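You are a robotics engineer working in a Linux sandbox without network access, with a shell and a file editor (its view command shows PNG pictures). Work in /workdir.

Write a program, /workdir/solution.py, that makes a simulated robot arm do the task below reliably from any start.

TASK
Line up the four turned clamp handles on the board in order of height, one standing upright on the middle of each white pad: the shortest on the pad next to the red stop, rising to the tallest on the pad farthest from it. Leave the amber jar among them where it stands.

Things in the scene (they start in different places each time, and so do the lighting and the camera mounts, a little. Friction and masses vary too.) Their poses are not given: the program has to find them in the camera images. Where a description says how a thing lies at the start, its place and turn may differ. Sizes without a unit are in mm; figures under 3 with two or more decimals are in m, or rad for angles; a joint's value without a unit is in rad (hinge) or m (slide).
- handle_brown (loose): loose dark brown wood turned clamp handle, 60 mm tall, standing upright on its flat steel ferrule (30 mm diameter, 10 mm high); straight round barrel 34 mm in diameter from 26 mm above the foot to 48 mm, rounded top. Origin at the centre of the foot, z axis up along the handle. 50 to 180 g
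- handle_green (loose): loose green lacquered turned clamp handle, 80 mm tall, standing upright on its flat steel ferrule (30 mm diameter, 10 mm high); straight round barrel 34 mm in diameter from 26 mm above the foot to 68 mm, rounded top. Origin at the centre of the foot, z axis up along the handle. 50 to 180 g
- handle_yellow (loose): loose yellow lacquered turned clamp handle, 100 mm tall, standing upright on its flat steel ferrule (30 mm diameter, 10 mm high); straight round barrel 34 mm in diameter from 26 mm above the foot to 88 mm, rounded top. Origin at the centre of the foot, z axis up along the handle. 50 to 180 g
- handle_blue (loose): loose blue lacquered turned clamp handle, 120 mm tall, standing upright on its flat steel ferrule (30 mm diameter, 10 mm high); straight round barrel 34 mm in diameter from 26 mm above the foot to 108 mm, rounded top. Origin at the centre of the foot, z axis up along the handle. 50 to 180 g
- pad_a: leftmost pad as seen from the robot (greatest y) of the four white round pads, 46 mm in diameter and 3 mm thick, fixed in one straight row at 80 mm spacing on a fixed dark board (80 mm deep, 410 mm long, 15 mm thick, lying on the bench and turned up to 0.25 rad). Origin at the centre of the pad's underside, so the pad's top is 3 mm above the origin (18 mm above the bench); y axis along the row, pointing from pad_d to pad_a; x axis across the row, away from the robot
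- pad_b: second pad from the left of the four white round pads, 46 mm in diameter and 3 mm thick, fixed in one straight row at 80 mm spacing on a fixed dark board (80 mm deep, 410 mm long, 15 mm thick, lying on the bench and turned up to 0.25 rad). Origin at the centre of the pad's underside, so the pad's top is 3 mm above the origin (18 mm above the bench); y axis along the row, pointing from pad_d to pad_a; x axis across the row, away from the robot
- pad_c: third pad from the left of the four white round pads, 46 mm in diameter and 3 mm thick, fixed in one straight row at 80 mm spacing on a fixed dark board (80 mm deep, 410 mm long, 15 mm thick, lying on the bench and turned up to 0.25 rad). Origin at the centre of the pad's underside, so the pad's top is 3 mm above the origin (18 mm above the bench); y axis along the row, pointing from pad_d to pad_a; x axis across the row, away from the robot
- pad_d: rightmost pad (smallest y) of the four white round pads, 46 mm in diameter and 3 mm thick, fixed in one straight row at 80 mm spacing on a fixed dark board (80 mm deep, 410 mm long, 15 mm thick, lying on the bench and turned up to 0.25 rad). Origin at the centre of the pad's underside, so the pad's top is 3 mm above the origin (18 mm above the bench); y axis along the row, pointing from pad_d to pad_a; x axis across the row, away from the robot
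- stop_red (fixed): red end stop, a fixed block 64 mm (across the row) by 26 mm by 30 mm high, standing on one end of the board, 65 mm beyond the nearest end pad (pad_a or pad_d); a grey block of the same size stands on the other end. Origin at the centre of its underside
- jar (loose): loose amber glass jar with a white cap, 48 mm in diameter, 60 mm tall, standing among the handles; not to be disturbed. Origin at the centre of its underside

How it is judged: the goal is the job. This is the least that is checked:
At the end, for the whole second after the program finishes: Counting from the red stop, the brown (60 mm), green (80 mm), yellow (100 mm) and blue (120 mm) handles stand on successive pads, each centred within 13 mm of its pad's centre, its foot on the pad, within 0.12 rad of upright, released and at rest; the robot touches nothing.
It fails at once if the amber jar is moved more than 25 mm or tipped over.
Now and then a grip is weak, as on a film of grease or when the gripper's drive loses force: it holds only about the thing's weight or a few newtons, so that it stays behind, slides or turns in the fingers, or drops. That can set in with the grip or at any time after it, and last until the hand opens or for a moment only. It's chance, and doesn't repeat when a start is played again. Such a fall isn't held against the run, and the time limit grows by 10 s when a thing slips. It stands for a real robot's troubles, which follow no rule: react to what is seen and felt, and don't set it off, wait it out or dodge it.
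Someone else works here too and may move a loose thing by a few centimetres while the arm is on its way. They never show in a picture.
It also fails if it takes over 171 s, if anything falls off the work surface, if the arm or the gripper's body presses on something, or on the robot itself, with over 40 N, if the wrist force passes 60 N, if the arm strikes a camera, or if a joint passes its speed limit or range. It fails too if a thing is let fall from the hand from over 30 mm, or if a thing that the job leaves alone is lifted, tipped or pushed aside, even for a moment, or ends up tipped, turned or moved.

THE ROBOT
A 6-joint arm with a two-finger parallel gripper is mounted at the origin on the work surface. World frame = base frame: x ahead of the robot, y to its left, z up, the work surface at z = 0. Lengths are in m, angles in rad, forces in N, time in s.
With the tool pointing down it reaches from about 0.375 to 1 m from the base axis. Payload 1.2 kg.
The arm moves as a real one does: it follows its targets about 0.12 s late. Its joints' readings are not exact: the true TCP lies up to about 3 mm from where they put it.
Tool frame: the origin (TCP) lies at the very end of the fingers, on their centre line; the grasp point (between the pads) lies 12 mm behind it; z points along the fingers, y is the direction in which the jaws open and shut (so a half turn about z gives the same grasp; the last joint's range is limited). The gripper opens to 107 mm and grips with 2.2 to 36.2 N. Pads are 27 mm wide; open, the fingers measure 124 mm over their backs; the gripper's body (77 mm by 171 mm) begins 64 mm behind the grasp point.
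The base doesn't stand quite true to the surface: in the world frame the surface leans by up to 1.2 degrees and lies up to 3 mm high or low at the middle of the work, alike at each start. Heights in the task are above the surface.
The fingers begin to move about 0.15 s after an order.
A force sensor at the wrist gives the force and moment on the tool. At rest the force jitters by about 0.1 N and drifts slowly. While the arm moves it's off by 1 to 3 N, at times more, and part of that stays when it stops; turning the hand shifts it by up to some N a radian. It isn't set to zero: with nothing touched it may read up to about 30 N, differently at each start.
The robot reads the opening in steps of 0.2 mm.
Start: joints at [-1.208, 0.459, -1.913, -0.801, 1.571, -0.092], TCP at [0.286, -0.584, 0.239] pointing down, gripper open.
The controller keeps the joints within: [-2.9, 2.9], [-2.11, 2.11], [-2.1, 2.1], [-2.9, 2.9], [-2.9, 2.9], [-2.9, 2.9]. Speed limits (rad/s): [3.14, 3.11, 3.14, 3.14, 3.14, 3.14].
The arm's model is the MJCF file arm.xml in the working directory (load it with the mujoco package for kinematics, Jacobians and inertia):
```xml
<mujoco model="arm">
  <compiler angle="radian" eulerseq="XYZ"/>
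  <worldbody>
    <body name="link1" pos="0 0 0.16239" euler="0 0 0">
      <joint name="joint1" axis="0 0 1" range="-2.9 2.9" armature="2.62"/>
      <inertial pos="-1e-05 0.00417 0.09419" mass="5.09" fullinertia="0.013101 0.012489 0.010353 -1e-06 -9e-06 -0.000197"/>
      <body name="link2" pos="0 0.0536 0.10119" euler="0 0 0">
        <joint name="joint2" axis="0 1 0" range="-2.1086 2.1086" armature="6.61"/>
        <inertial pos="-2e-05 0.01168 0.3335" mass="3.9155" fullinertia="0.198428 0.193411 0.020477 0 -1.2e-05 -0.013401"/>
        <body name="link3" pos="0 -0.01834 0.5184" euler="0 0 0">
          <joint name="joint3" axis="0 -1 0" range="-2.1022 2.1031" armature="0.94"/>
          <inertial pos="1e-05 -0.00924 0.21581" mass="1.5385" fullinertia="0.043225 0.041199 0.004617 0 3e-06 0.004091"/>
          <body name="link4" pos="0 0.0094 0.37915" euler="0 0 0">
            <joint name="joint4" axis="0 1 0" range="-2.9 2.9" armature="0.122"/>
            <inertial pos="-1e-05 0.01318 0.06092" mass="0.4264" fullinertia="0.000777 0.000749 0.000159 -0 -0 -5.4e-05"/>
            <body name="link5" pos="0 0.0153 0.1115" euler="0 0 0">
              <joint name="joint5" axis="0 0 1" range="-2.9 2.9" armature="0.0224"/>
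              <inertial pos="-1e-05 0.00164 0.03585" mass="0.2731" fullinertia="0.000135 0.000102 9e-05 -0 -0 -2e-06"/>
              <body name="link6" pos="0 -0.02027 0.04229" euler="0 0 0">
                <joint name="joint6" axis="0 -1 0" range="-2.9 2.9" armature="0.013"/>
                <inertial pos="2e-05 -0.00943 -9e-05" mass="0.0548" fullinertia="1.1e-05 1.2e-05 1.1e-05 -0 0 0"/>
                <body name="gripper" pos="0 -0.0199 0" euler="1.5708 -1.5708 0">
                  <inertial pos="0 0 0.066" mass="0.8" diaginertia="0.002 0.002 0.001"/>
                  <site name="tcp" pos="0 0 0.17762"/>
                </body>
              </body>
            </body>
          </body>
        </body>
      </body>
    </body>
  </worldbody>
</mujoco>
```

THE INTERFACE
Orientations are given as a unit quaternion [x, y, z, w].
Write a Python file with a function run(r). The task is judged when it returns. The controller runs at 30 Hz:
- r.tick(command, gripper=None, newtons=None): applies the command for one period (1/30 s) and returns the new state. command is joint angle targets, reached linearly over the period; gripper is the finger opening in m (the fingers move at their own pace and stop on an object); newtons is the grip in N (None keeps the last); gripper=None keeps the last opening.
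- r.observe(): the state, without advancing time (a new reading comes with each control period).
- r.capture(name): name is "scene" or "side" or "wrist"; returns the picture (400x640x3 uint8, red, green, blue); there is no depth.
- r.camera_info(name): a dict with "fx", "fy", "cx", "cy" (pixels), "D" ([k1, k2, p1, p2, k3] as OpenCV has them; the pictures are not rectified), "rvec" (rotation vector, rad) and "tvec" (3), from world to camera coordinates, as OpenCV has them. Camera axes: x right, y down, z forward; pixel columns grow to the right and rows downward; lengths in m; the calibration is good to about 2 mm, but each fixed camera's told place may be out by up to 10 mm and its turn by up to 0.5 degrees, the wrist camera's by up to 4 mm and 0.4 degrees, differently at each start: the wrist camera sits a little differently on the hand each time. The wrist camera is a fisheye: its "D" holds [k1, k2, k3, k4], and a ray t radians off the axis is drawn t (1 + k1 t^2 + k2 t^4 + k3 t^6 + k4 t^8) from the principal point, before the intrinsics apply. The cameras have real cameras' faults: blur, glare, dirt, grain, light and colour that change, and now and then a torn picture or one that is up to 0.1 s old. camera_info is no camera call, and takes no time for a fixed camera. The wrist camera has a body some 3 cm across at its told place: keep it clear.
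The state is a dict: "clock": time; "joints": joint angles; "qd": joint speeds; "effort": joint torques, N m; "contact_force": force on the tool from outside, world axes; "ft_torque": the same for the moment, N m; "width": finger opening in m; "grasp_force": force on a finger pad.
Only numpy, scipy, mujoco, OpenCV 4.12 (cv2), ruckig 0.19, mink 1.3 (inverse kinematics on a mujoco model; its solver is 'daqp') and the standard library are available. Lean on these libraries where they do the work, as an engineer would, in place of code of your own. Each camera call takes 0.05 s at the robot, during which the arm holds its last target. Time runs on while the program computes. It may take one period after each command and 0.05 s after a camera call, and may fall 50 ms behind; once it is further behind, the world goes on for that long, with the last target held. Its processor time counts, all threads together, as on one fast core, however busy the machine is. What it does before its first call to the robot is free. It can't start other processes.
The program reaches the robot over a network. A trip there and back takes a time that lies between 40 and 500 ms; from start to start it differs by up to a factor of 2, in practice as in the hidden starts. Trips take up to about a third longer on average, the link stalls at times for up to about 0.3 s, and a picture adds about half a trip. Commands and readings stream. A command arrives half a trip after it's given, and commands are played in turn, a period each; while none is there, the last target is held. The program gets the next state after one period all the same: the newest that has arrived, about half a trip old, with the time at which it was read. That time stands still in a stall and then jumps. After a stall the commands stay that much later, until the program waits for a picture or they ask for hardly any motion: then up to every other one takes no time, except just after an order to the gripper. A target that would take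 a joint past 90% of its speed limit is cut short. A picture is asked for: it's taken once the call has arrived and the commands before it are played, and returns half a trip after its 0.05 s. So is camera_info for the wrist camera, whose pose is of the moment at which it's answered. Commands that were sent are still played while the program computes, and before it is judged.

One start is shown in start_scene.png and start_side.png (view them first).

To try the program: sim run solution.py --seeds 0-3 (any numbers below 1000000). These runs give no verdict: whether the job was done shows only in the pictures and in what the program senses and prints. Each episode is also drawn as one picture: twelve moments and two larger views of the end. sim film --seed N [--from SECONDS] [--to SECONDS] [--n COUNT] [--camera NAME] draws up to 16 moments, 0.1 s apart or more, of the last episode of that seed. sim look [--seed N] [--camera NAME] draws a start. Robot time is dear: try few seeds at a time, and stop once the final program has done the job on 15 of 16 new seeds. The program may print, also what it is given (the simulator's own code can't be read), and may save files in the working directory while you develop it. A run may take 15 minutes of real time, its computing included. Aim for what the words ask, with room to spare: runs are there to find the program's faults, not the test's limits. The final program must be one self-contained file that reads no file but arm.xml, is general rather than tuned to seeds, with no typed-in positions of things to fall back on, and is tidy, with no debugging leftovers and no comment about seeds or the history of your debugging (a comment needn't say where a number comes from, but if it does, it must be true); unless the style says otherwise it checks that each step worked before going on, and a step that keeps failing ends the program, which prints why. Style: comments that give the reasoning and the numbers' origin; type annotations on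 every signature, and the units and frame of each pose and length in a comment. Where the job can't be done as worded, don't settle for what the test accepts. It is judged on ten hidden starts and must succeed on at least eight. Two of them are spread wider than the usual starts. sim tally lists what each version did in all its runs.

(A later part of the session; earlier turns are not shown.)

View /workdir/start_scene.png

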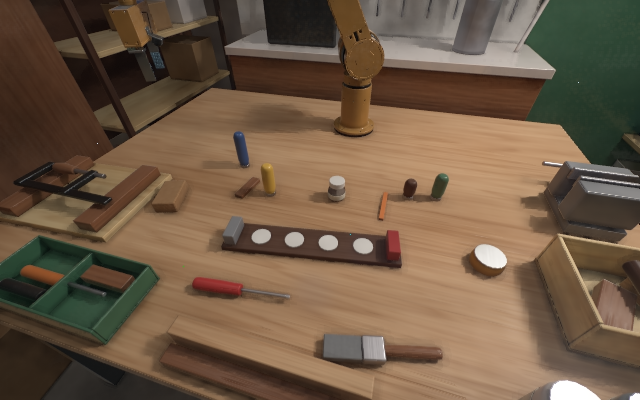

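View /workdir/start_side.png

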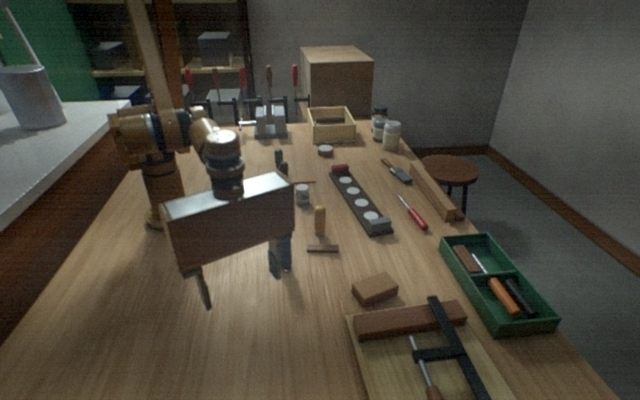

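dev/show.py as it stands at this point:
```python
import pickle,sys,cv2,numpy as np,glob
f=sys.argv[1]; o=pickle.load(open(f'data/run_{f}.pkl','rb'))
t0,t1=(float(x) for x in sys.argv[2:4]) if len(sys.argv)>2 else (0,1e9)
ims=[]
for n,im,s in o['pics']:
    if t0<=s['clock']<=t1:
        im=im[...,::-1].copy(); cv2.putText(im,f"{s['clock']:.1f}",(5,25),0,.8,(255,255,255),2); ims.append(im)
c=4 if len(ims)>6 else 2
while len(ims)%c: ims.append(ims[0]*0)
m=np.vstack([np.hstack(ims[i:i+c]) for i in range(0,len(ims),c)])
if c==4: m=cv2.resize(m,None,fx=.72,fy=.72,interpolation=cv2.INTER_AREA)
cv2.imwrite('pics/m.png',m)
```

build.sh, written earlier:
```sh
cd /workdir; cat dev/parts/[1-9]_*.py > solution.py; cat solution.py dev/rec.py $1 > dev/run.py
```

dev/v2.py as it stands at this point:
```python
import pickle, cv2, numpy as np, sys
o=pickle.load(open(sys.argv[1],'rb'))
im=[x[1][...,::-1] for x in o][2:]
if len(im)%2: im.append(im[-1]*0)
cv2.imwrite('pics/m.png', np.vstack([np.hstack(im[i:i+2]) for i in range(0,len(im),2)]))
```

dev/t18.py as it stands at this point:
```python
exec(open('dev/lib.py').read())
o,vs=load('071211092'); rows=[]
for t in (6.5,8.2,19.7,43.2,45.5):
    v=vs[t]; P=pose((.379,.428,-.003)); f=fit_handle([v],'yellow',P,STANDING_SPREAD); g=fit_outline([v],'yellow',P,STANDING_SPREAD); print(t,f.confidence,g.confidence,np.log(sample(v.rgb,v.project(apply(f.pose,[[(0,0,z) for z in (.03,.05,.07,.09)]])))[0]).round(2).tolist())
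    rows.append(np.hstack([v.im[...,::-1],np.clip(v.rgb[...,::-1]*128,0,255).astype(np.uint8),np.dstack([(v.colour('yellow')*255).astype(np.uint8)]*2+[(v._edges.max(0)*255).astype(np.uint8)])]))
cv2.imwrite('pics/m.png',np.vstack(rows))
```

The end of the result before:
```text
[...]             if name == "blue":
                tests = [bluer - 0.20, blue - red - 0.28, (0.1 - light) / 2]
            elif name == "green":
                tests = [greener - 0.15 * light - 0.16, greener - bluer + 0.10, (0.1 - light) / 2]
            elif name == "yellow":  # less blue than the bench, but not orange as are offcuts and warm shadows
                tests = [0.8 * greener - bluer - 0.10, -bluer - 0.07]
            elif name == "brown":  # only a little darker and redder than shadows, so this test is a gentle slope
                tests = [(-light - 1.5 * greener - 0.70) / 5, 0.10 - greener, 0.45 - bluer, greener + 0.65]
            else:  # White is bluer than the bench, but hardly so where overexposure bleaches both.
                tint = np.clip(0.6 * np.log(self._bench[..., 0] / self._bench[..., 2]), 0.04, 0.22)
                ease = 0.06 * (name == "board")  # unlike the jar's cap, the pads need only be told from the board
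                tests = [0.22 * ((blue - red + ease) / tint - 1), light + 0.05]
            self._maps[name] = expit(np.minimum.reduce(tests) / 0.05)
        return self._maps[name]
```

```bash
cd /workdir && md5sum solution.py && sim run solution.py --seeds 28-32 2>&1
```

```text
4acd6da631c76ece3d75e85732cdec5e  solution.py
seed 28: ran (101.99 s, 6.22 s of it while the program computed)
  peaks (forces smoothed over 0.04 s; joint_speed as a share of its limit): {'wrist_N': 18.56, 'joint_speed': 0.64}
  printed:
      10.2 s  blue stands at [ 0.555 -0.04  -0.003] m (confidence 0.83)
      10.2 s  yellow stands at [ 0.38   0.428 -0.003] m (confidence 0.61)
      10.2 s  green stands at [ 0.39  -0.337 -0.004] m (confidence 0.82)
      10.2 s  brown stands at [ 0.548  0.201 -0.003] m (confidence 0.67)
      29.7 s  blue stands 0.4 mm from the middle of its pad
      38.7 s  poor hold on yellow: it slid 7 mm at 15 N; gripping again
      59.3 s  yellow stands 2.2 mm from the middle of its pad
      79.5 s  green stands 1.9 mm from the middle of its pad
      98.7 s  brown stands 1.4 mm from the middle of its pad
     100.3 s  brown stands 2.3 mm from the middle of its pad
     100.3 s  green stands 2.4 mm from the middle of its pad
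     100.3 s  yellow stands 2.2 mm from the middle of its pad
     100.3 s  blue stands 0.8 mm from the middle of its pad
     100.3 s  finished: all four handles stand on their pads
seed 29: ran (87.24 s, 3.85 s of it while the program computed)
  peaks (forces smoothed over 0.04 s; joint_speed as a share of its limit): {'wrist_N': 14.72, 'joint_speed': 0.64}
  printed:
      10.0 s  blue stands at [ 0.385 -0.28  -0.001] m (confidence 0.88)
      10.0 s  yellow stands at [ 0.451 -0.204 -0.001] m (confidence 0.86)
      10.0 s  green stands at [ 0.558  0.193 -0.001] m (confidence 0.91)
      10.0 s  brown stands at [ 0.426  0.289 -0.001] m (confidence 0.87)
      30.0 s  blue stands 1.9 mm from the middle of its pad
      47.5 s  yellow stands 1.9 mm from the middle of its pad
      65.2 s  green stands 0.8 mm from the middle of its pad
      84.1 s  brown stands 1.4 mm from the middle of its pad
      85.7 s  brown stands 2.3 mm from the middle of its pad
      85.7 s  green stands 1.0 mm from the middle of its pad
      85.7 s  yellow stands 1.5 mm from the middle of its pad
      85.7 s  blue stands 2.4 mm from the middle of its pad
      85.7 s  finished: all four handles stand on their pads
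seed 30: ran (83.59 s, 4.04 s of it while the program computed)
  peaks (forces smoothed over 0.04 s; joint_speed as a share of its limit): {'wrist_N': 12.8, 'joint_speed': 0.64}
  printed:
       9.6 s  blue stands at [ 0.505 -0.103 -0.007] m (confidence 0.92)
       9.6 s  yellow stands at [ 0.358 -0.282 -0.005] m (confidence 0.83)
       9.6 s  green stands at [ 0.47   0.385 -0.006] m (confidence 0.88)
       9.6 s  brown stands at [ 0.585  0.051 -0.004] m (confidence 0.80)
      27.3 s  blue stands 1.7 mm from the middle of its pad
      45.0 s  yellow stands 1.6 mm from the middle of its pad
      63.5 s  green stands 2.2 mm from the middle of its pad
      80.5 s  brown stands 1.9 mm from the middle of its pad
      82.0 s  brown stands 2.1 mm from the middle of its pad
      82.0 s  green stands 2.4 mm from the middle of its pad
      82.0 s  yellow stands 1.3 mm from the middle of its pad
      82.0 s  blue stands 2.0 mm from the middle of its pad
      82.0 s  finished: all four handles stand on their pads
seed 31: ran (91.53 s, 4.42 s of it while the program computed)
  peaks (forces smoothed over 0.04 s; joint_speed as a share of its limit): {'wrist_N': 15.34, 'joint_speed': 0.64}; upsets: ['handle_brown was moved 18 mm at 66.8 s']
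  printed:
      10.4 s  blue stands at [ 0.407 -0.232 -0.002] m (confidence 0.81)
      10.4 s  yellow stands at [ 0.532  0.078 -0.   ] m (confidence 0.85)
      10.4 s  green stands at [ 0.555 -0.017 -0.002] m (confidence 0.81)
      10.4 s  brown stands at [ 0.496  0.36  -0.   ] m (confidence 0.85)
      30.9 s  blue stands 1.6 mm from the middle of its pad
      48.2 s  yellow stands 1.1 mm from the middle of its pad
      65.5 s  green stands 0.9 mm from the middle of its pad
      67.9 s  things around brown are not as they were; planning anew
      88.3 s  brown stands 1.8 mm from the middle of its pad
      90.0 s  brown stands 2.6 mm from the middle of its pad
      90.0 s  green stands 1.2 mm from the middle of its pad
      90.0 s  yellow stands 1.8 mm from the middle of its pad
      90.0 s  blue stands 2.9 mm from the middle of its pad
      90.0 s  finished: all four handles stand on their pads
seed 32: ran (85.39 s, 3.96 s of it while the program computed)
  peaks (forces smoothed over 0.04 s; joint_speed as a share of its limit): {'wrist_N': 12.04, 'joint_speed': 0.64}
  printed:
       9.5 s  blue stands at [0.528 0.156 0.001] m (confidence 0.92)
       9.5 s  yellow stands at [ 0.428  0.387 -0.001] m (confidence 0.85)
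       9.5 s  green stands at [ 0.484 -0.34   0.001] m (confidence 0.78)
       9.5 s  brown stands at [ 0.586 -0.181  0.001] m (confidence 0.79)
      27.2 s  blue stands 2.8 mm from the middle of its pad
      45.9 s  yellow stands 1.9 mm from the middle of its pad
      63.8 s  green stands 0.7 mm from the middle of its pad
      82.4 s  brown stands 0.9 mm from the middle of its pad
      83.9 s  brown stands 1.0 mm from the middle of its pad
      83.9 s  green stands 0.8 mm from the middle of its pad
      83.9 s  yellow stands 1.9 mm from the middle of its pad
      83.9 s  blue stands 3.8 mm from the middle of its pad
      83.9 s  finished: all four handles stand on their pads
seed 28 drawn, picture: /workdir/pics/film_55_28.png
seed 29 drawn, picture: /workdir/pics/film_55_29.png
seed 30 drawn, picture: /workdir/pics/film_55_30.png
seed 31 drawn, picture: /workdir/pics/film_55_31.png
seed 32 drawn, picture: /workdir/pics/film_55_32.png
5 run
```

```bash
cd /workdir && sim run solution.py --seeds 33-36 2>&1 | grep -v "stands at"; cat > dev/ends.py <<'E'
import sys,glob,cv2,numpy as np,os
ims=[]
for s in sys.argv[1:]:
    im=cv2.imread(max(glob.glob(f'pics/film_*_{s}.png'),key=os.path.getmtime))[675:]
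    ims.append(cv2.putText(cv2.resize(im,None,fx=.75,fy=.75,interpolation=cv2.INTER_AREA),s,(150,25),0,.9,(0,0,255),2))
if len(ims)%2: ims.append(ims[0]*0)
cv2.imwrite('pics/m.png',np.vstack([np.hstack(ims[i:i+2]) for i in range(0,len(ims),2)]))
E
python dev/ends.py $(seq 28 36)
```

View /workdir/pics/m.png

```text
seed 33: ran (87.69 s, 4.58 s of it while the program computed)
  peaks (forces smoothed over 0.04 s; joint_speed as a share of its limit): {'wrist_N': 16.8, 'joint_speed': 0.64}; upsets: ['handle_brown was moved 18 mm at 31.3 s']
  printed:
      27.0 s  blue stands 1.7 mm from the middle of its pad
      43.9 s  yellow stands 1.6 mm from the middle of its pad
      66.0 s  green stands 2.3 mm from the middle of its pad
      67.9 s  things around brown are not as they were; planning anew
      84.6 s  brown stands 1.8 mm from the middle of its pad
      86.1 s  brown stands 2.2 mm from the middle of its pad
      86.1 s  green stands 3.2 mm from the middle of its pad
      86.1 s  yellow stands 2.0 mm from the middle of its pad
      86.1 s  blue stands 2.9 mm from the middle of its pad
      86.1 s  finished: all four handles stand on their pads
seed 34: ran (89.63 s, 3.67 s of it while the program computed)
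  peaks (forces smoothed over 0.04 s; joint_speed as a share of its limit): {'wrist_N': 17.57, 'joint_speed': 0.64}
  printed:
      28.0 s  blue stands 4.0 mm from the middle of its pad
      45.1 s  yellow stands 1.6 mm from the middle of its pad
      63.4 s  green stands 1.0 mm from the middle of its pad
      86.5 s  brown stands 0.6 mm from the middle of its pad
      88.1 s  brown stands 1.2 mm from the middle of its pad
      88.1 s  green stands 2.1 mm from the middle of its pad
      88.1 s  yellow stands 1.5 mm from the middle of its pad
      88.1 s  blue stands 4.7 mm from the middle of its pad
      88.1 s  finished: all four handles stand on their pads
seed 35: ran (89.37 s, 4.78 s of it while the program computed)
  peaks (forces smoothed over 0.04 s; joint_speed as a share of its limit): {'wrist_N': 15.5, 'joint_speed': 0.64}; upsets: ['handle_brown was moved 22 mm at 4.2 s']
  printed:
      32.3 s  blue stands 0.6 mm from the middle of its pad
      48.5 s  yellow stands 1.8 mm from the middle of its pad
      67.4 s  green stands 2.1 mm from the middle of its pad
      86.2 s  brown stands 2.5 mm from the middle of its pad
      87.8 s  brown stands 3.2 mm from the middle of its pad
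      87.8 s  green stands 3.4 mm from the middle of its pad
      87.8 s  yellow stands 2.5 mm from the middle of its pad
      87.8 s  blue stands 1.3 mm from the middle of its pad
      87.8 s  finished: all four handles stand on their pads
seed 36: ran (84.61 s, 3.98 s of it while the program computed)
  peaks (forces smoothed over 0.04 s; joint_speed as a share of its limit): {'wrist_N': 12.88, 'joint_speed': 0.64}
  printed:
      26.8 s  blue stands 3.1 mm from the middle of its pad
      47.4 s  yellow stands 0.3 mm from the middle of its pad
      63.3 s  green stands 1.7 mm from the middle of its pad
      81.6 s  brown stands 1.3 mm from the middle of its pad
      83.0 s  brown stands 1.6 mm from the middle of its pad
      83.0 s  green stands 1.7 mm from the middle of its pad
      83.0 s  yellow stands 1.2 mm from the middle of its pad
      83.0 s  blue stands 3.7 mm from the middle of its pad
      83.0 s  finished: all four handles stand on their pads
seed 33 drawn, picture: /workdir/pics/film_59_33.png
seed 34 drawn, picture: /workdir/pics/film_59_34.png
seed 35 drawn, picture: /workdir/pics/film_59_35.png
seed 36 drawn, picture: /workdir/pics/film_59_36.png
4 run
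```

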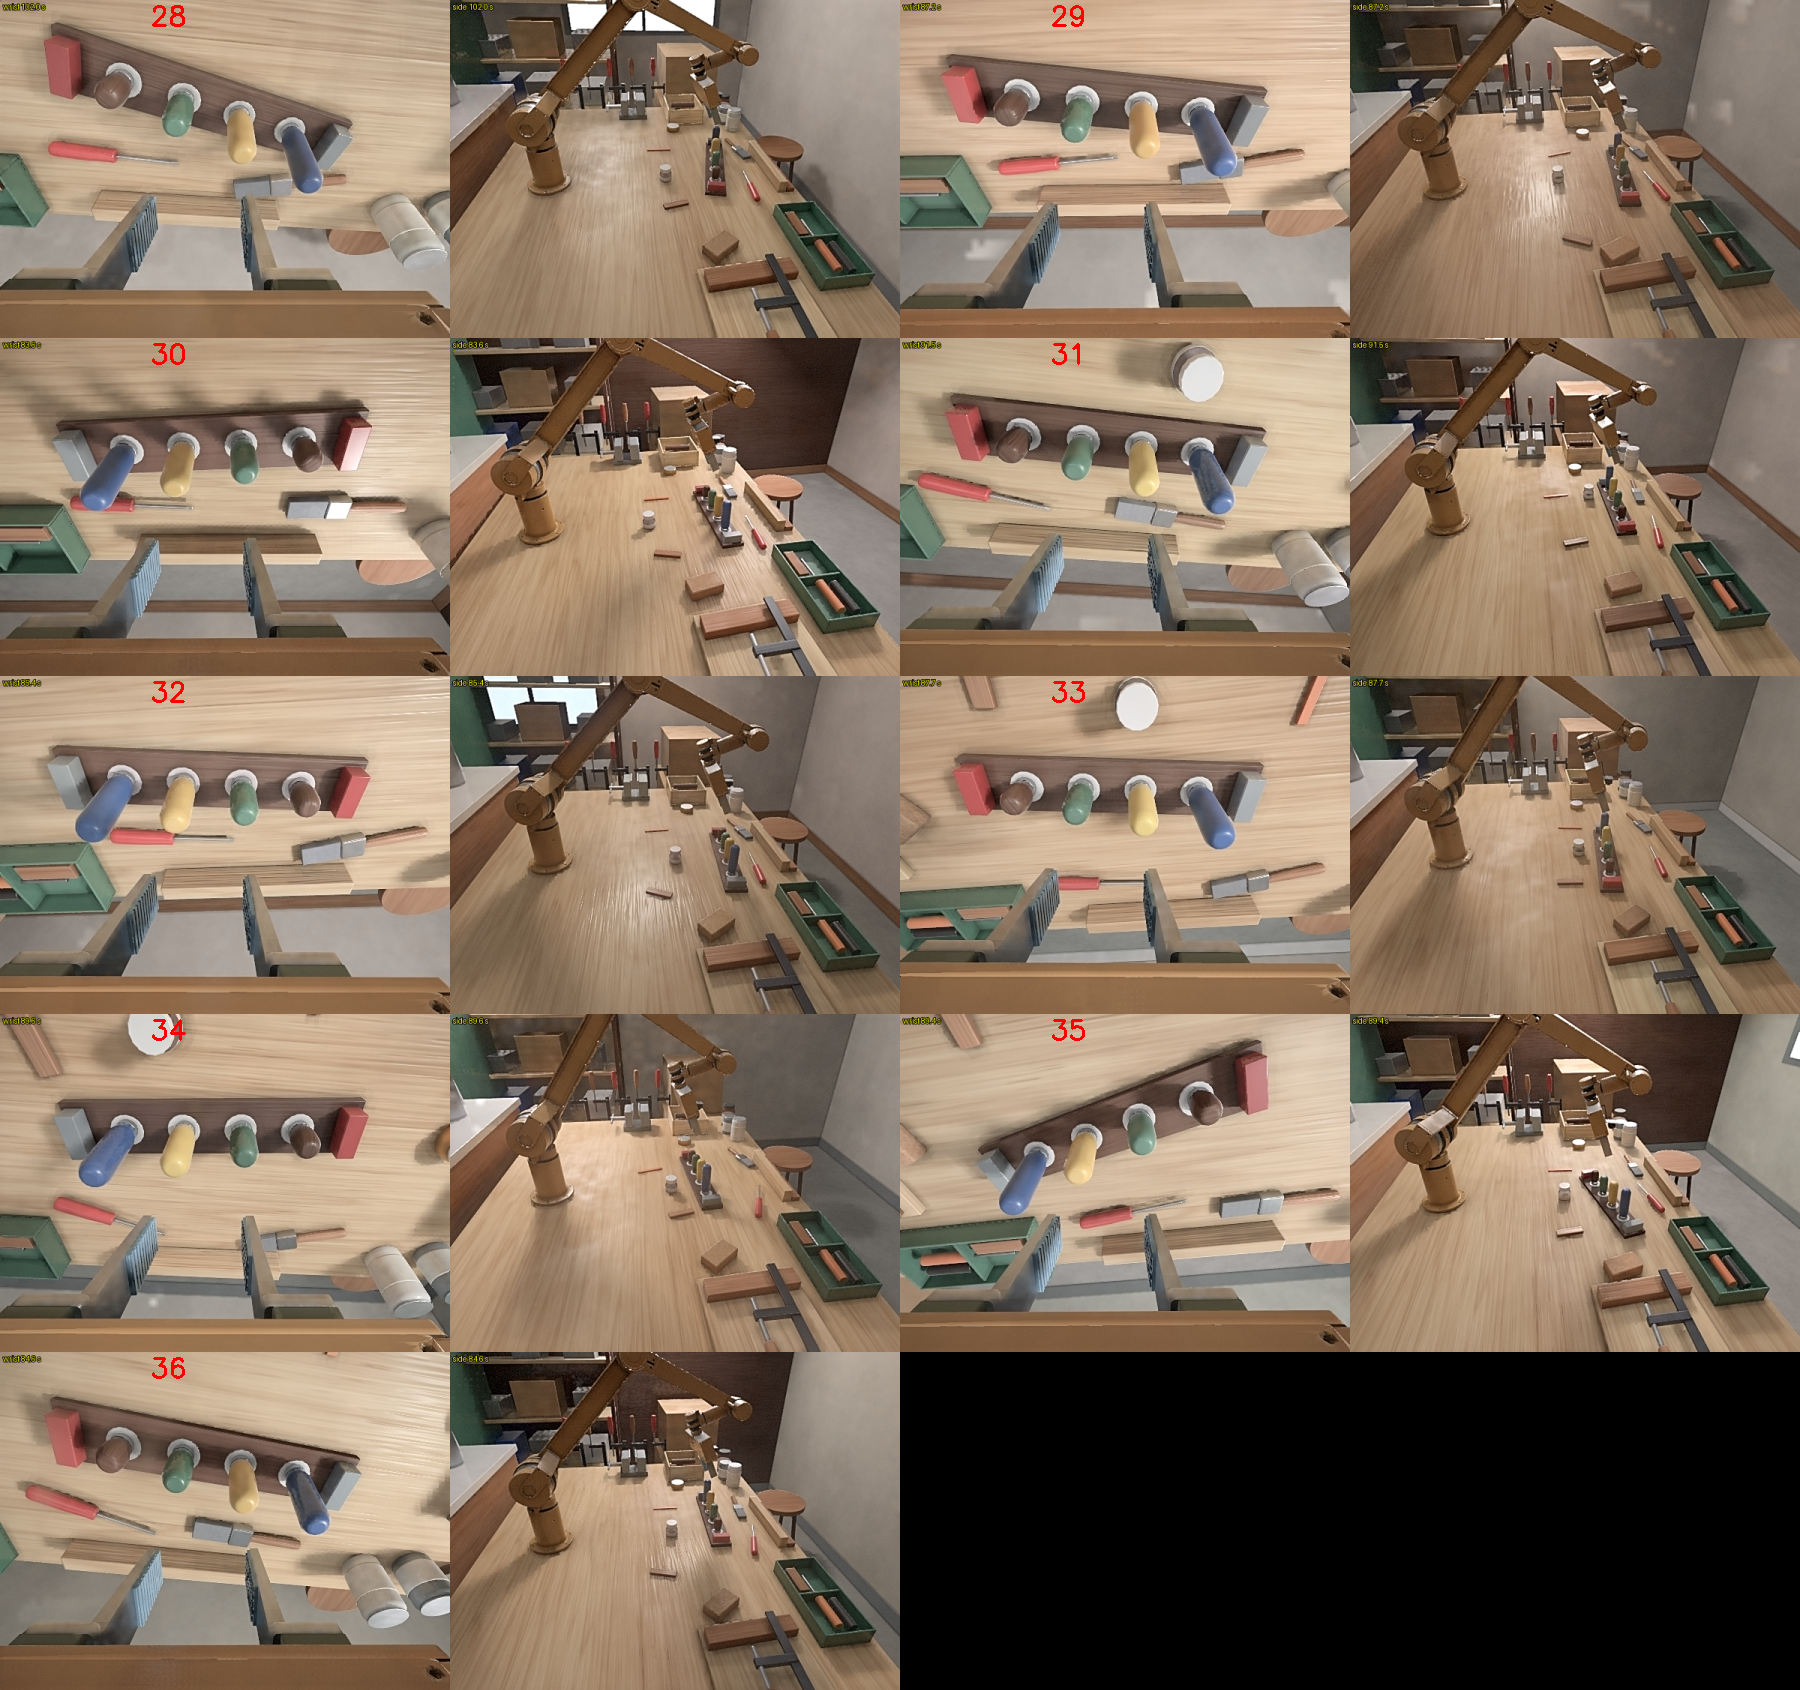

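```bash
cd /workdir && sh dev/build.sh dev/drop.py && md5sum solution.py && sim run dev/run.py --seeds 16-18 2>&1
```

```text
4acd6da631c76ece3d75e85732cdec5e  solution.py
seed 16: ran (83.15 s, 4.39 s of it while the program computed)
  peaks (forces smoothed over 0.04 s; joint_speed as a share of its limit): {'wrist_N': 18.66, 'joint_speed': 0.64}; upsets: ['handle_brown was moved 20 mm at 13.2 s']
  printed:
    tag 963021079
       9.3 s  blue stands at [ 0.431  0.012 -0.002] m (confidence 0.90)
       9.3 s  yellow stands at [ 0.352 -0.235 -0.002] m (confidence 0.86)
       9.3 s  green stands at [ 0.443  0.32  -0.001] m (confidence 0.86)
       9.3 s  brown stands at [ 0.426 -0.212 -0.002] m (confidence 0.87)
      25.8 s  blue stands 1.3 mm from the middle of its pad
      44.4 s  yellow stands 1.5 mm from the middle of its pad
      62.9 s  green stands 1.2 mm from the middle of its pad
       DEV: loosening grip 3 71.9
      73.1 s  brown shifted 37 mm in the fingers on the way
      79.9 s  brown stands 5.2 mm from the middle of its pad
      81.5 s  brown stands 6.2 mm from the middle of its pad
      81.5 s  green stands 1.4 mm from the middle of its pad
      81.5 s  yellow stands 1.6 mm from the middle of its pad
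      81.5 s  blue stands 2.0 mm from the middle of its pad
      81.5 s  finished: all four handles stand on their pads
seed 17: ran (119.44 s, 7.3 s of it while the program computed)
  peaks (forces smoothed over 0.04 s; joint_speed as a share of its limit): {'wrist_N': 18.32, 'joint_speed': 0.64}
  printed:
    tag 963199173
       9.8 s  blue stands at [0.475 0.131 0.002] m (confidence 0.87)
       9.8 s  yellow stands at [ 0.454 -0.219  0.   ] m (confidence 0.81)
       9.8 s  green stands at [0.511 0.272 0.002] m (confidence 0.87)
       9.8 s  brown stands at [ 0.336 -0.329  0.001] m (confidence 0.77)
       DEV: loosening grip 0 20.6833
      21.7 s  the blue handle slipped or met something on the way
      32.3 s  blue lies at [0.781 0.08  0.019] m (confidence 0.69)
      32.3 s  yellow stands at [ 0.455 -0.219  0.001] m (confidence 0.85)
      32.3 s  green stands at [0.511 0.273 0.002] m (confidence 0.87)
      32.3 s  brown stands at [ 0.336 -0.329  0.001] m (confidence 0.77)
      61.9 s  blue stands 2.4 mm from the middle of its pad
      78.3 s  yellow stands 2.2 mm from the middle of its pad
      96.5 s  green stands 0.9 mm from the middle of its pad
     116.3 s  brown stands 1.9 mm from the middle of its pad
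     117.8 s  brown stands 2.0 mm from the middle of its pad
     117.8 s  green stands 1.7 mm from the middle of its pad
     117.8 s  yellow stands 2.0 mm from the middle of its pad
     117.8 s  blue stands 1.7 mm from the middle of its pad
     117.8 s  finished: all four handles stand on their pads
seed 18: ran (90.57 s, 4.45 s of it while the program computed)
  peaks (forces smoothed over 0.04 s; joint_speed as a share of its limit): {'wrist_N': 15.46, 'joint_speed': 0.64}; upsets: ['handle_brown was moved 35 mm at 62.6 s']
  printed:
    tag 963021052
       9.0 s  blue stands at [0.48  0.179 0.001] m (confidence 0.81)
       9.0 s  yellow stands at [ 0.389  0.283 -0.001] m (confidence 0.80)
       9.0 s  green stands at [ 0.487 -0.115 -0.001] m (confidence 0.79)
       9.0 s  brown stands at [ 0.309 -0.363  0.   ] m (confidence 0.70)
       DEV: loosening grip 0 19.475
      20.2 s  blue shifted 28 mm in the fingers on the way
      23.4 s  blue stands 2.7 mm from the middle of its pad
      39.3 s  yellow stands 1.7 mm from the middle of its pad
      60.8 s  green stands 1.0 mm from the middle of its pad
      63.3 s  things around brown are not as they were; planning anew
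      87.6 s  brown stands 1.0 mm from the middle of its pad
      89.0 s  brown stands 1.0 mm from the middle of its pad
      89.0 s  green stands 0.8 mm from the middle of its pad
      89.0 s  yellow stands 1.5 mm from the middle of its pad
      89.0 s  blue stands 2.7 mm from the middle of its pad
      89.0 s  finished: all four handles stand on their pads
seed 16 drawn, picture: /workdir/pics/film_62_16.png
seed 17 drawn, picture: /workdir/pics/film_62_17.png
seed 18 drawn, picture: /workdir/pics/film_62_18.png
3 run
```

```bash
cd /workdir && sim tally | tail -4; sim film --seed 17 --from 19.5 --to 58 --n 16 --camera scene; python dev/show.py 963199173 20 63
```

View /workdir/pics/m.png

```text
version 14, dev/run_a.py: 2 runs, on seeds 25-26; peak wrist force 25 N, highest fall 8 mm, largest shift of a thing to be left alone 0 mm
version 15, dev/run.py: 8 runs, on seeds 1089,1093,1141,1153-1154,1159,1187,1189; peak wrist force 1 N, highest fall 0 mm, largest shift of a thing to be left alone 0 mm
version 16, solution.py as it stands: 9 runs, on seeds 28-36; peak wrist force 19 N, highest fall 1 mm, largest shift of a thing to be left alone 0 mm
version 17, dev/run.py: 3 runs, on seeds 16-18; peak wrist force 19 N, highest fall 15 mm, largest shift of a thing to be left alone 31 mm
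picture: /workdir/pics/part_2_17.png
```

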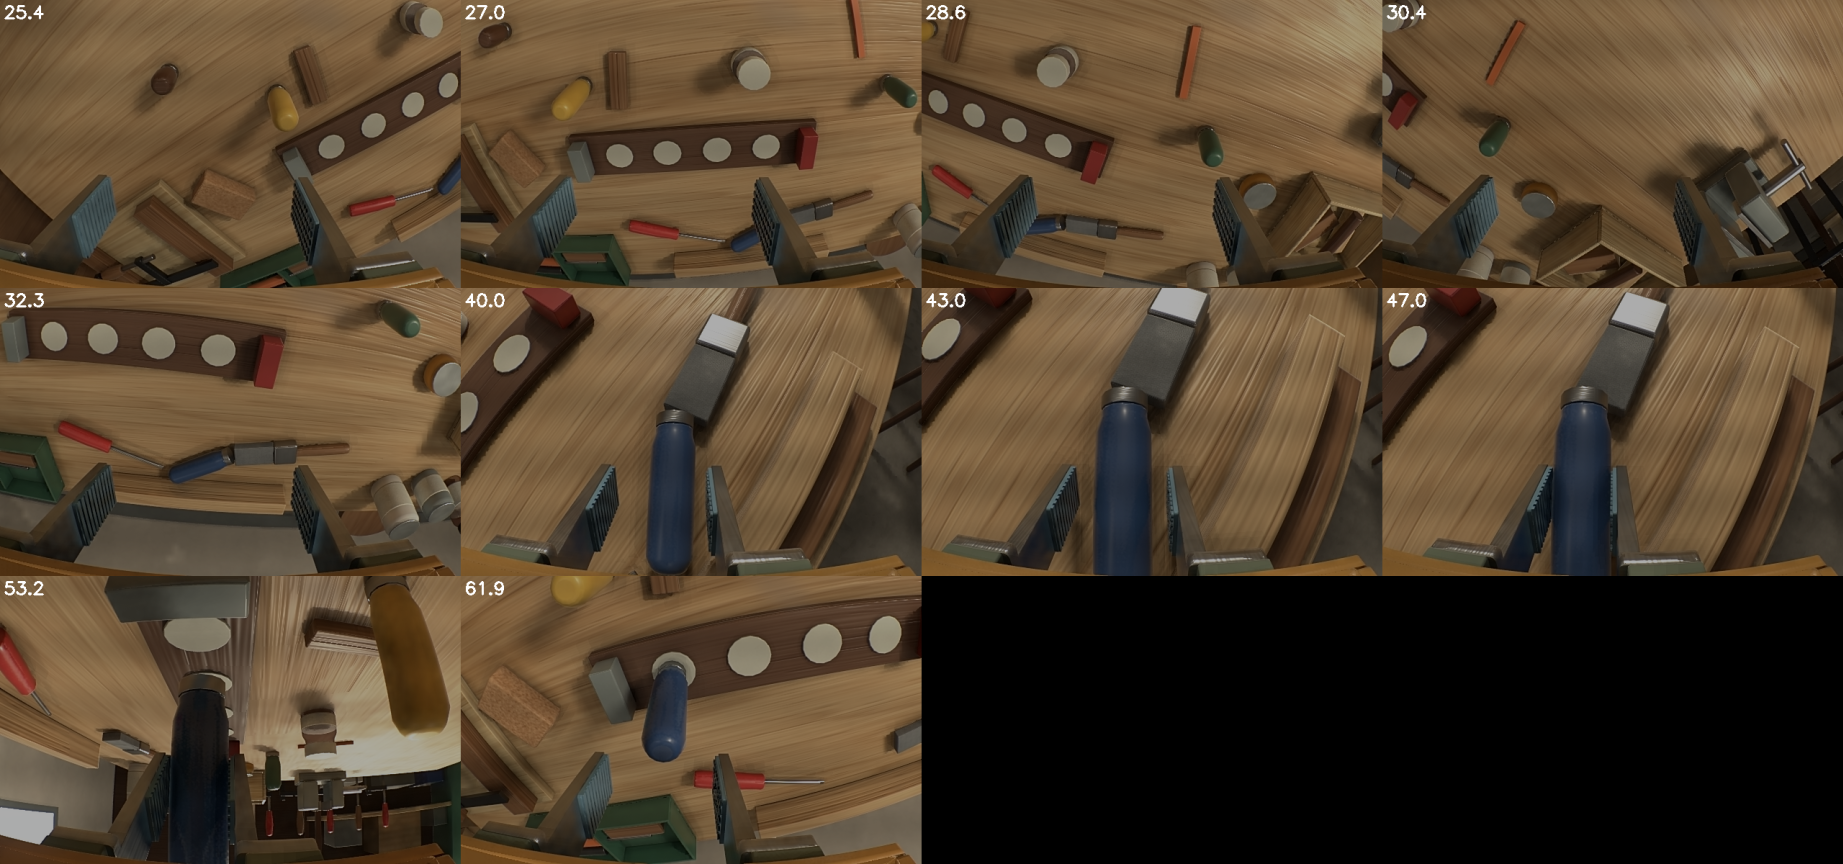

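```bash
cd /workdir && cat > dev/t21.py <<'E'
exec(open('dev/lib.py').read())
o,vs=load('963199173'); ts=list(vs); P=np.dstack(np.meshgrid(np.arange(.55,.9,.001),np.arange(-.25,.35,.001),.008))
ims=[]
for t in (9.8,32.3,ts[-1]):
    im=sample(vs[t].im[...,::-1].copy(),vs[t].project(P)); im=np.clip(im*1.7,0,255).astype(np.uint8); im[::50]=im[:,::50]=(255,255,0); ims.append(im)
cv2.imwrite('pics/m.png',cv2.resize(np.hstack(ims),None,fx=1.5,fy=1.5))
E
python dev/t21.py
```

View /workdir/pics/m.png

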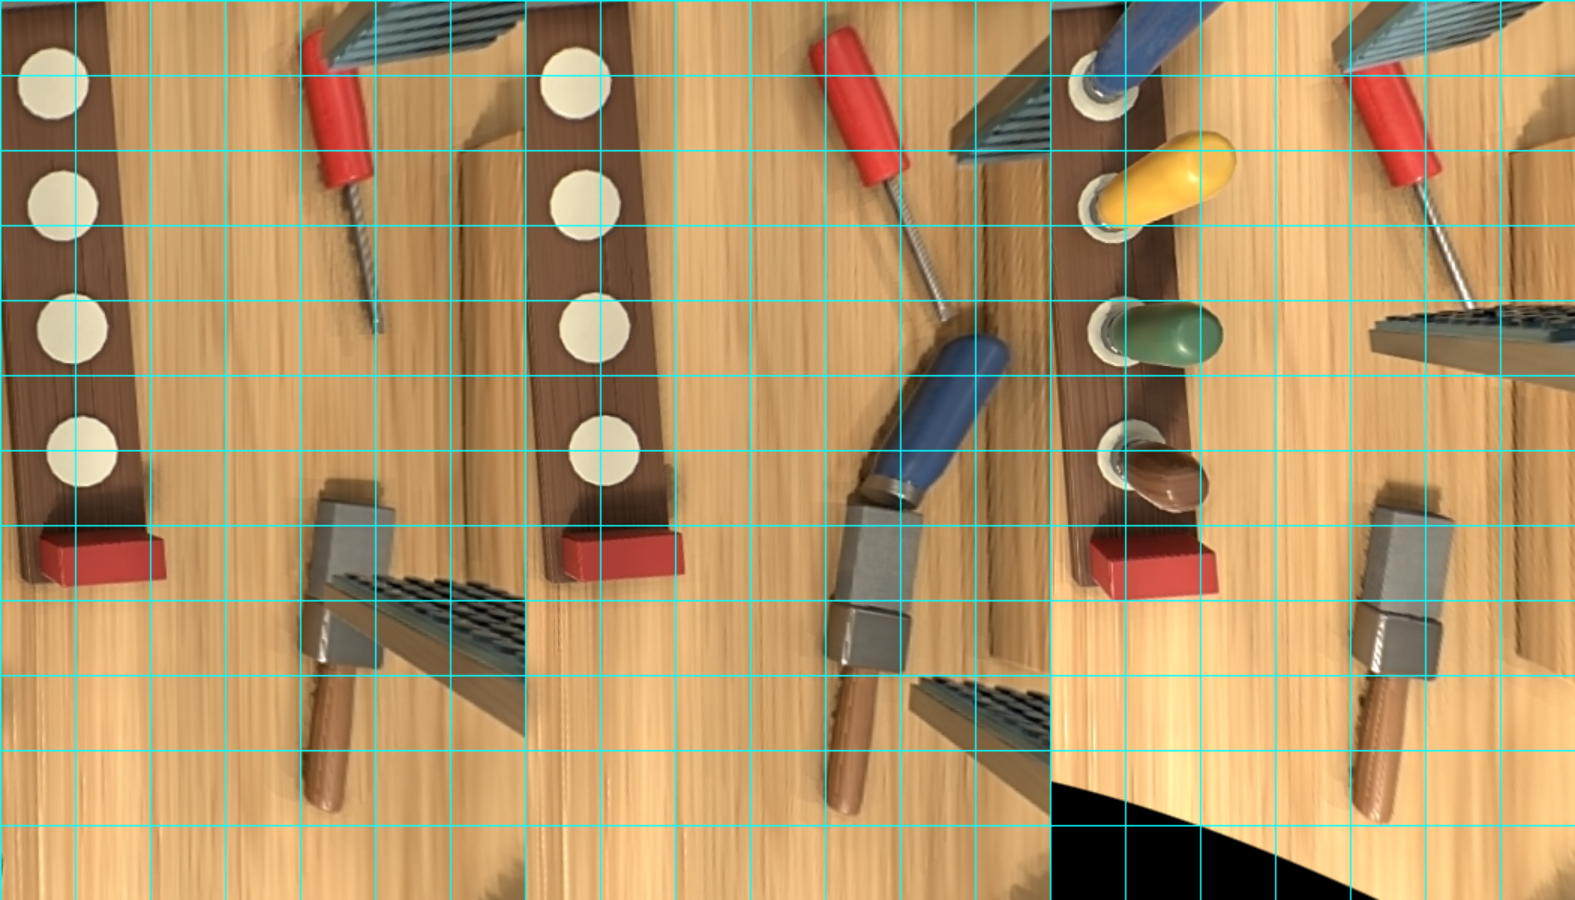

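```bash
cd /workdir && sim run solution.py --seeds 37-40 2>&1 | grep -v "stands at"
```

```text
seed 37: ran (86.48 s, 4.11 s of it while the program computed)
  peaks (forces smoothed over 0.04 s; joint_speed as a share of its limit): {'wrist_N': 12.39, 'joint_speed': 0.64}
  printed:
      27.9 s  blue stands 2.6 mm from the middle of its pad
      43.9 s  yellow stands 2.0 mm from the middle of its pad
      62.2 s  green stands 1.0 mm from the middle of its pad
      83.6 s  brown stands 0.2 mm from the middle of its pad
      84.9 s  brown stands 0.8 mm from the middle of its pad
      84.9 s  green stands 0.8 mm from the middle of its pad
      84.9 s  yellow stands 2.3 mm from the middle of its pad
      84.9 s  blue stands 2.8 mm from the middle of its pad
      84.9 s  finished: all four handles stand on their pads
seed 38: ran (82.27 s, 4.01 s of it while the program computed)
  peaks (forces smoothed over 0.04 s; joint_speed as a share of its limit): {'wrist_N': 12.23, 'joint_speed': 0.64}; upsets: ['handle_brown was moved 34 mm at 48.7 s']
  printed:
      25.6 s  blue stands 1.6 mm from the middle of its pad
      44.9 s  yellow stands 0.7 mm from the middle of its pad
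      60.0 s  green stands 0.8 mm from the middle of its pad
      62.1 s  things around brown are not as they were; planning anew
      79.4 s  brown stands 1.4 mm from the middle of its pad
      80.7 s  brown stands 2.3 mm from the middle of its pad
      80.7 s  green stands 1.5 mm from the middle of its pad
      80.7 s  yellow stands 0.2 mm from the middle of its pad
      80.7 s  blue stands 2.1 mm from the middle of its pad
      80.7 s  finished: all four handles stand on their pads
seed 39: ran (91.37 s, 3.92 s of it while the program computed)
  peaks (forces smoothed over 0.04 s; joint_speed as a share of its limit): {'wrist_N': 21.23, 'joint_speed': 0.64}
  printed:
      30.3 s  blue stands 1.3 mm from the middle of its pad
      51.3 s  yellow stands 1.7 mm from the middle of its pad
      69.9 s  green stands 1.3 mm from the middle of its pad
      88.3 s  brown stands 0.7 mm from the middle of its pad
      89.8 s  brown stands 0.5 mm from the middle of its pad
      89.8 s  green stands 1.8 mm from the middle of its pad
      89.8 s  yellow stands 1.8 mm from the middle of its pad
      89.8 s  blue stands 2.7 mm from the middle of its pad
      89.8 s  finished: all four handles stand on their pads
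seed 40: ran (93.1 s, 4.12 s of it while the program computed)
  peaks (forces smoothed over 0.04 s; joint_speed as a share of its limit): {'wrist_N': 20.87, 'joint_speed': 0.64}
  printed:
      31.4 s  blue stands 2.2 mm from the middle of its pad
      48.9 s  yellow stands 1.5 mm from the middle of its pad
      68.1 s  green stands 2.0 mm from the middle of its pad
      89.9 s  brown stands 1.7 mm from the middle of its pad
      91.5 s  brown stands 2.0 mm from the middle of its pad
      91.5 s  green stands 2.5 mm from the middle of its pad
      91.5 s  yellow stands 2.2 mm from the middle of its pad
      91.5 s  blue stands 1.8 mm from the middle of its pad
      91.5 s  finished: all four handles stand on their pads
seed 37 drawn, picture: /workdir/pics/film_66_37.png
seed 38 drawn, picture: /workdir/pics/film_66_38.png
seed 39 drawn, picture: /workdir/pics/film_66_39.png
seed 40 drawn, picture: /workdir/pics/film_66_40.png
4 run
```

```bash
cd /workdir && sim run solution.py --seeds 41-44 2>&1 | grep -v "stands at"; python dev/ends.py $(seq 37 44); sim tally | tail -3; md5sum solution.py
```

View /workdir/pics/m.png

```text
seed 41: ran (94.04 s, 4.42 s of it while the program computed)
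  peaks (forces smoothed over 0.04 s; joint_speed as a share of its limit): {'wrist_N': 19.43, 'joint_speed': 0.64}; upsets: ['handle_brown was moved 15 mm at 31.0 s']
  printed:
      30.0 s  blue stands 3.1 mm from the middle of its pad
      47.8 s  yellow stands 1.9 mm from the middle of its pad
      65.8 s  green stands 0.2 mm from the middle of its pad
      90.8 s  brown stands 1.1 mm from the middle of its pad
      92.4 s  brown stands 1.3 mm from the middle of its pad
      92.4 s  green stands 0.8 mm from the middle of its pad
      92.4 s  yellow stands 1.5 mm from the middle of its pad
      92.4 s  blue stands 3.5 mm from the middle of its pad
      92.4 s  finished: all four handles stand on their pads
seed 42: ran (82.01 s, 5.24 s of it while the program computed)
  peaks (forces smoothed over 0.04 s; joint_speed as a share of its limit): {'wrist_N': 13.39, 'joint_speed': 0.64}
  printed:
      28.7 s  blue stands 2.3 mm from the middle of its pad
      46.0 s  yellow stands 1.0 mm from the middle of its pad
      61.6 s  green stands 1.7 mm from the middle of its pad
      79.0 s  brown stands 1.1 mm from the middle of its pad
      80.4 s  brown stands 1.4 mm from the middle of its pad
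      80.4 s  green stands 1.7 mm from the middle of its pad
      80.4 s  yellow stands 1.4 mm from the middle of its pad
      80.4 s  blue stands 3.3 mm from the middle of its pad
      80.4 s  finished: all four handles stand on their pads
seed 43: ran (81.63 s, 4.63 s of it while the program computed)
  peaks (forces smoothed over 0.04 s; joint_speed as a share of its limit): {'wrist_N': 16.17, 'joint_speed': 0.64}
  printed:
      29.1 s  blue stands 2.0 mm from the middle of its pad
      45.4 s  yellow stands 1.4 mm from the middle of its pad
      61.4 s  green stands 0.6 mm from the middle of its pad
      78.6 s  brown stands 1.6 mm from the middle of its pad
      80.1 s  brown stands 2.1 mm from the middle of its pad
      80.1 s  green stands 0.6 mm from the middle of its pad
      80.1 s  yellow stands 1.4 mm from the middle of its pad
      80.1 s  blue stands 2.9 mm from the middle of its pad
      80.1 s  finished: all four handles stand on their pads
seed 44: ran (90.91 s, 4.4 s of it while the program computed)
  peaks (forces smoothed over 0.04 s; joint_speed as a share of its limit): {'wrist_N': 15.65, 'joint_speed': 0.64}
  printed:
      29.5 s  blue stands 0.7 mm from the middle of its pad
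      49.8 s  yellow stands 1.6 mm from the middle of its pad
      68.9 s  green stands 0.2 mm from the middle of its pad
      87.9 s  brown stands 0.5 mm from the middle of its pad
      89.4 s  brown stands 0.2 mm from the middle of its pad
      89.4 s  green stands 0.4 mm from the middle of its pad
      89.4 s  yellow stands 1.9 mm from the middle of its pad
      89.4 s  blue stands 2.4 mm from the middle of its pad
      89.4 s  finished: all four handles stand on their pads
seed 41 drawn, picture: /workdir/pics/film_70_41.png
seed 42 drawn, picture: /workdir/pics/film_70_42.png
seed 43 drawn, picture: /workdir/pics/film_70_43.png
seed 44 drawn, picture: /workdir/pics/film_70_44.png
4 run
version 15, dev/run.py: 8 runs, on seeds 1089,1093,1141,1153-1154,1159,1187,1189; peak wrist force 1 N, highest fall 0 mm, largest shift of a thing to be left alone 0 mm
version 16, solution.py as it stands: 17 runs, on seeds 28-44; peak wrist force 21 N, highest fall 1 mm, largest shift of a thing to be left alone 0 mm
version 17, dev/run.py: 3 runs, on seeds 16-18; peak wrist force 19 N, highest fall 15 mm, largest shift of a thing to be left alone 31 mm
4acd6da631c76ece3d75e85732cdec5e  solution.py
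```

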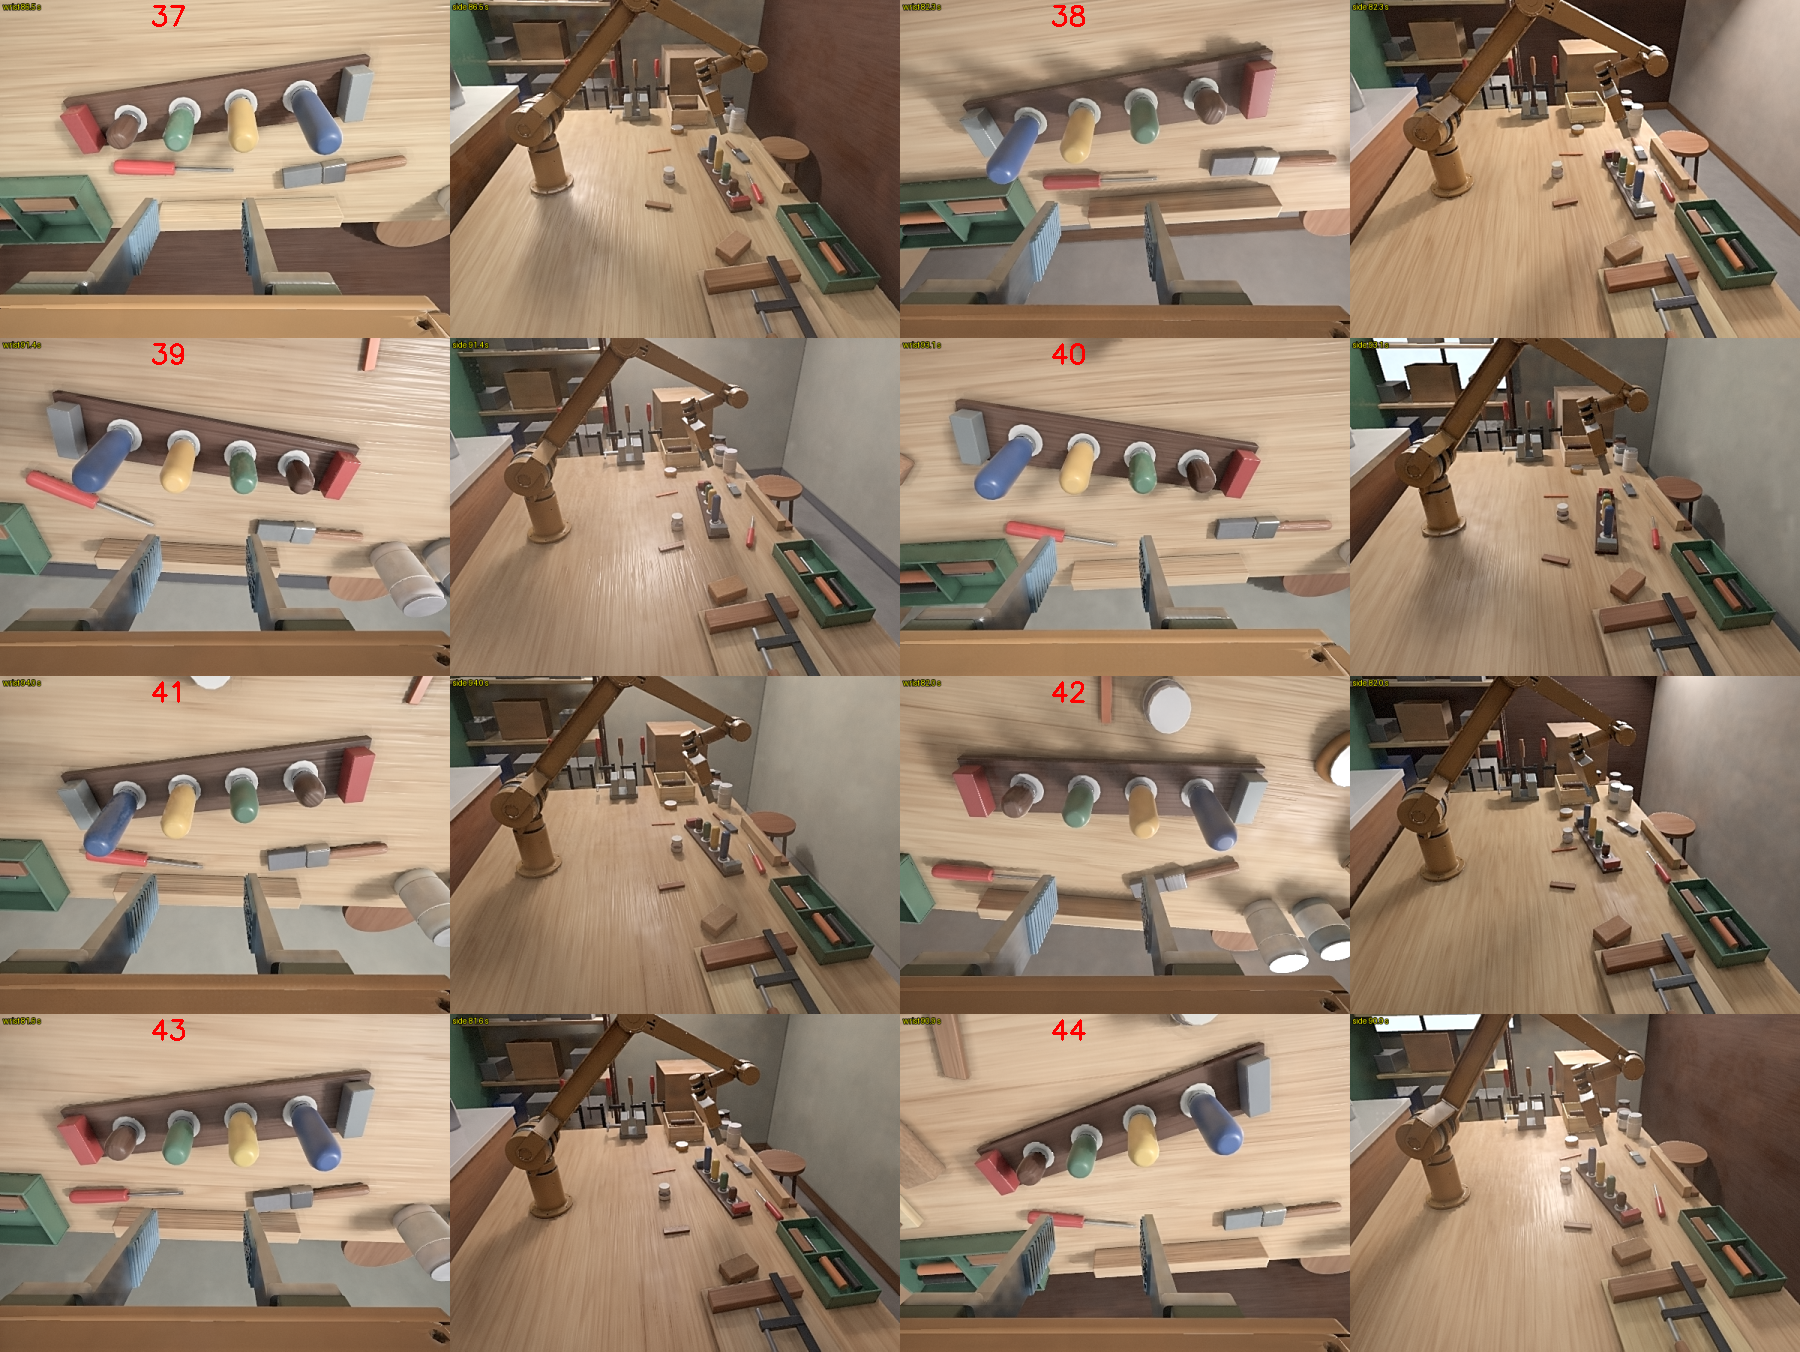

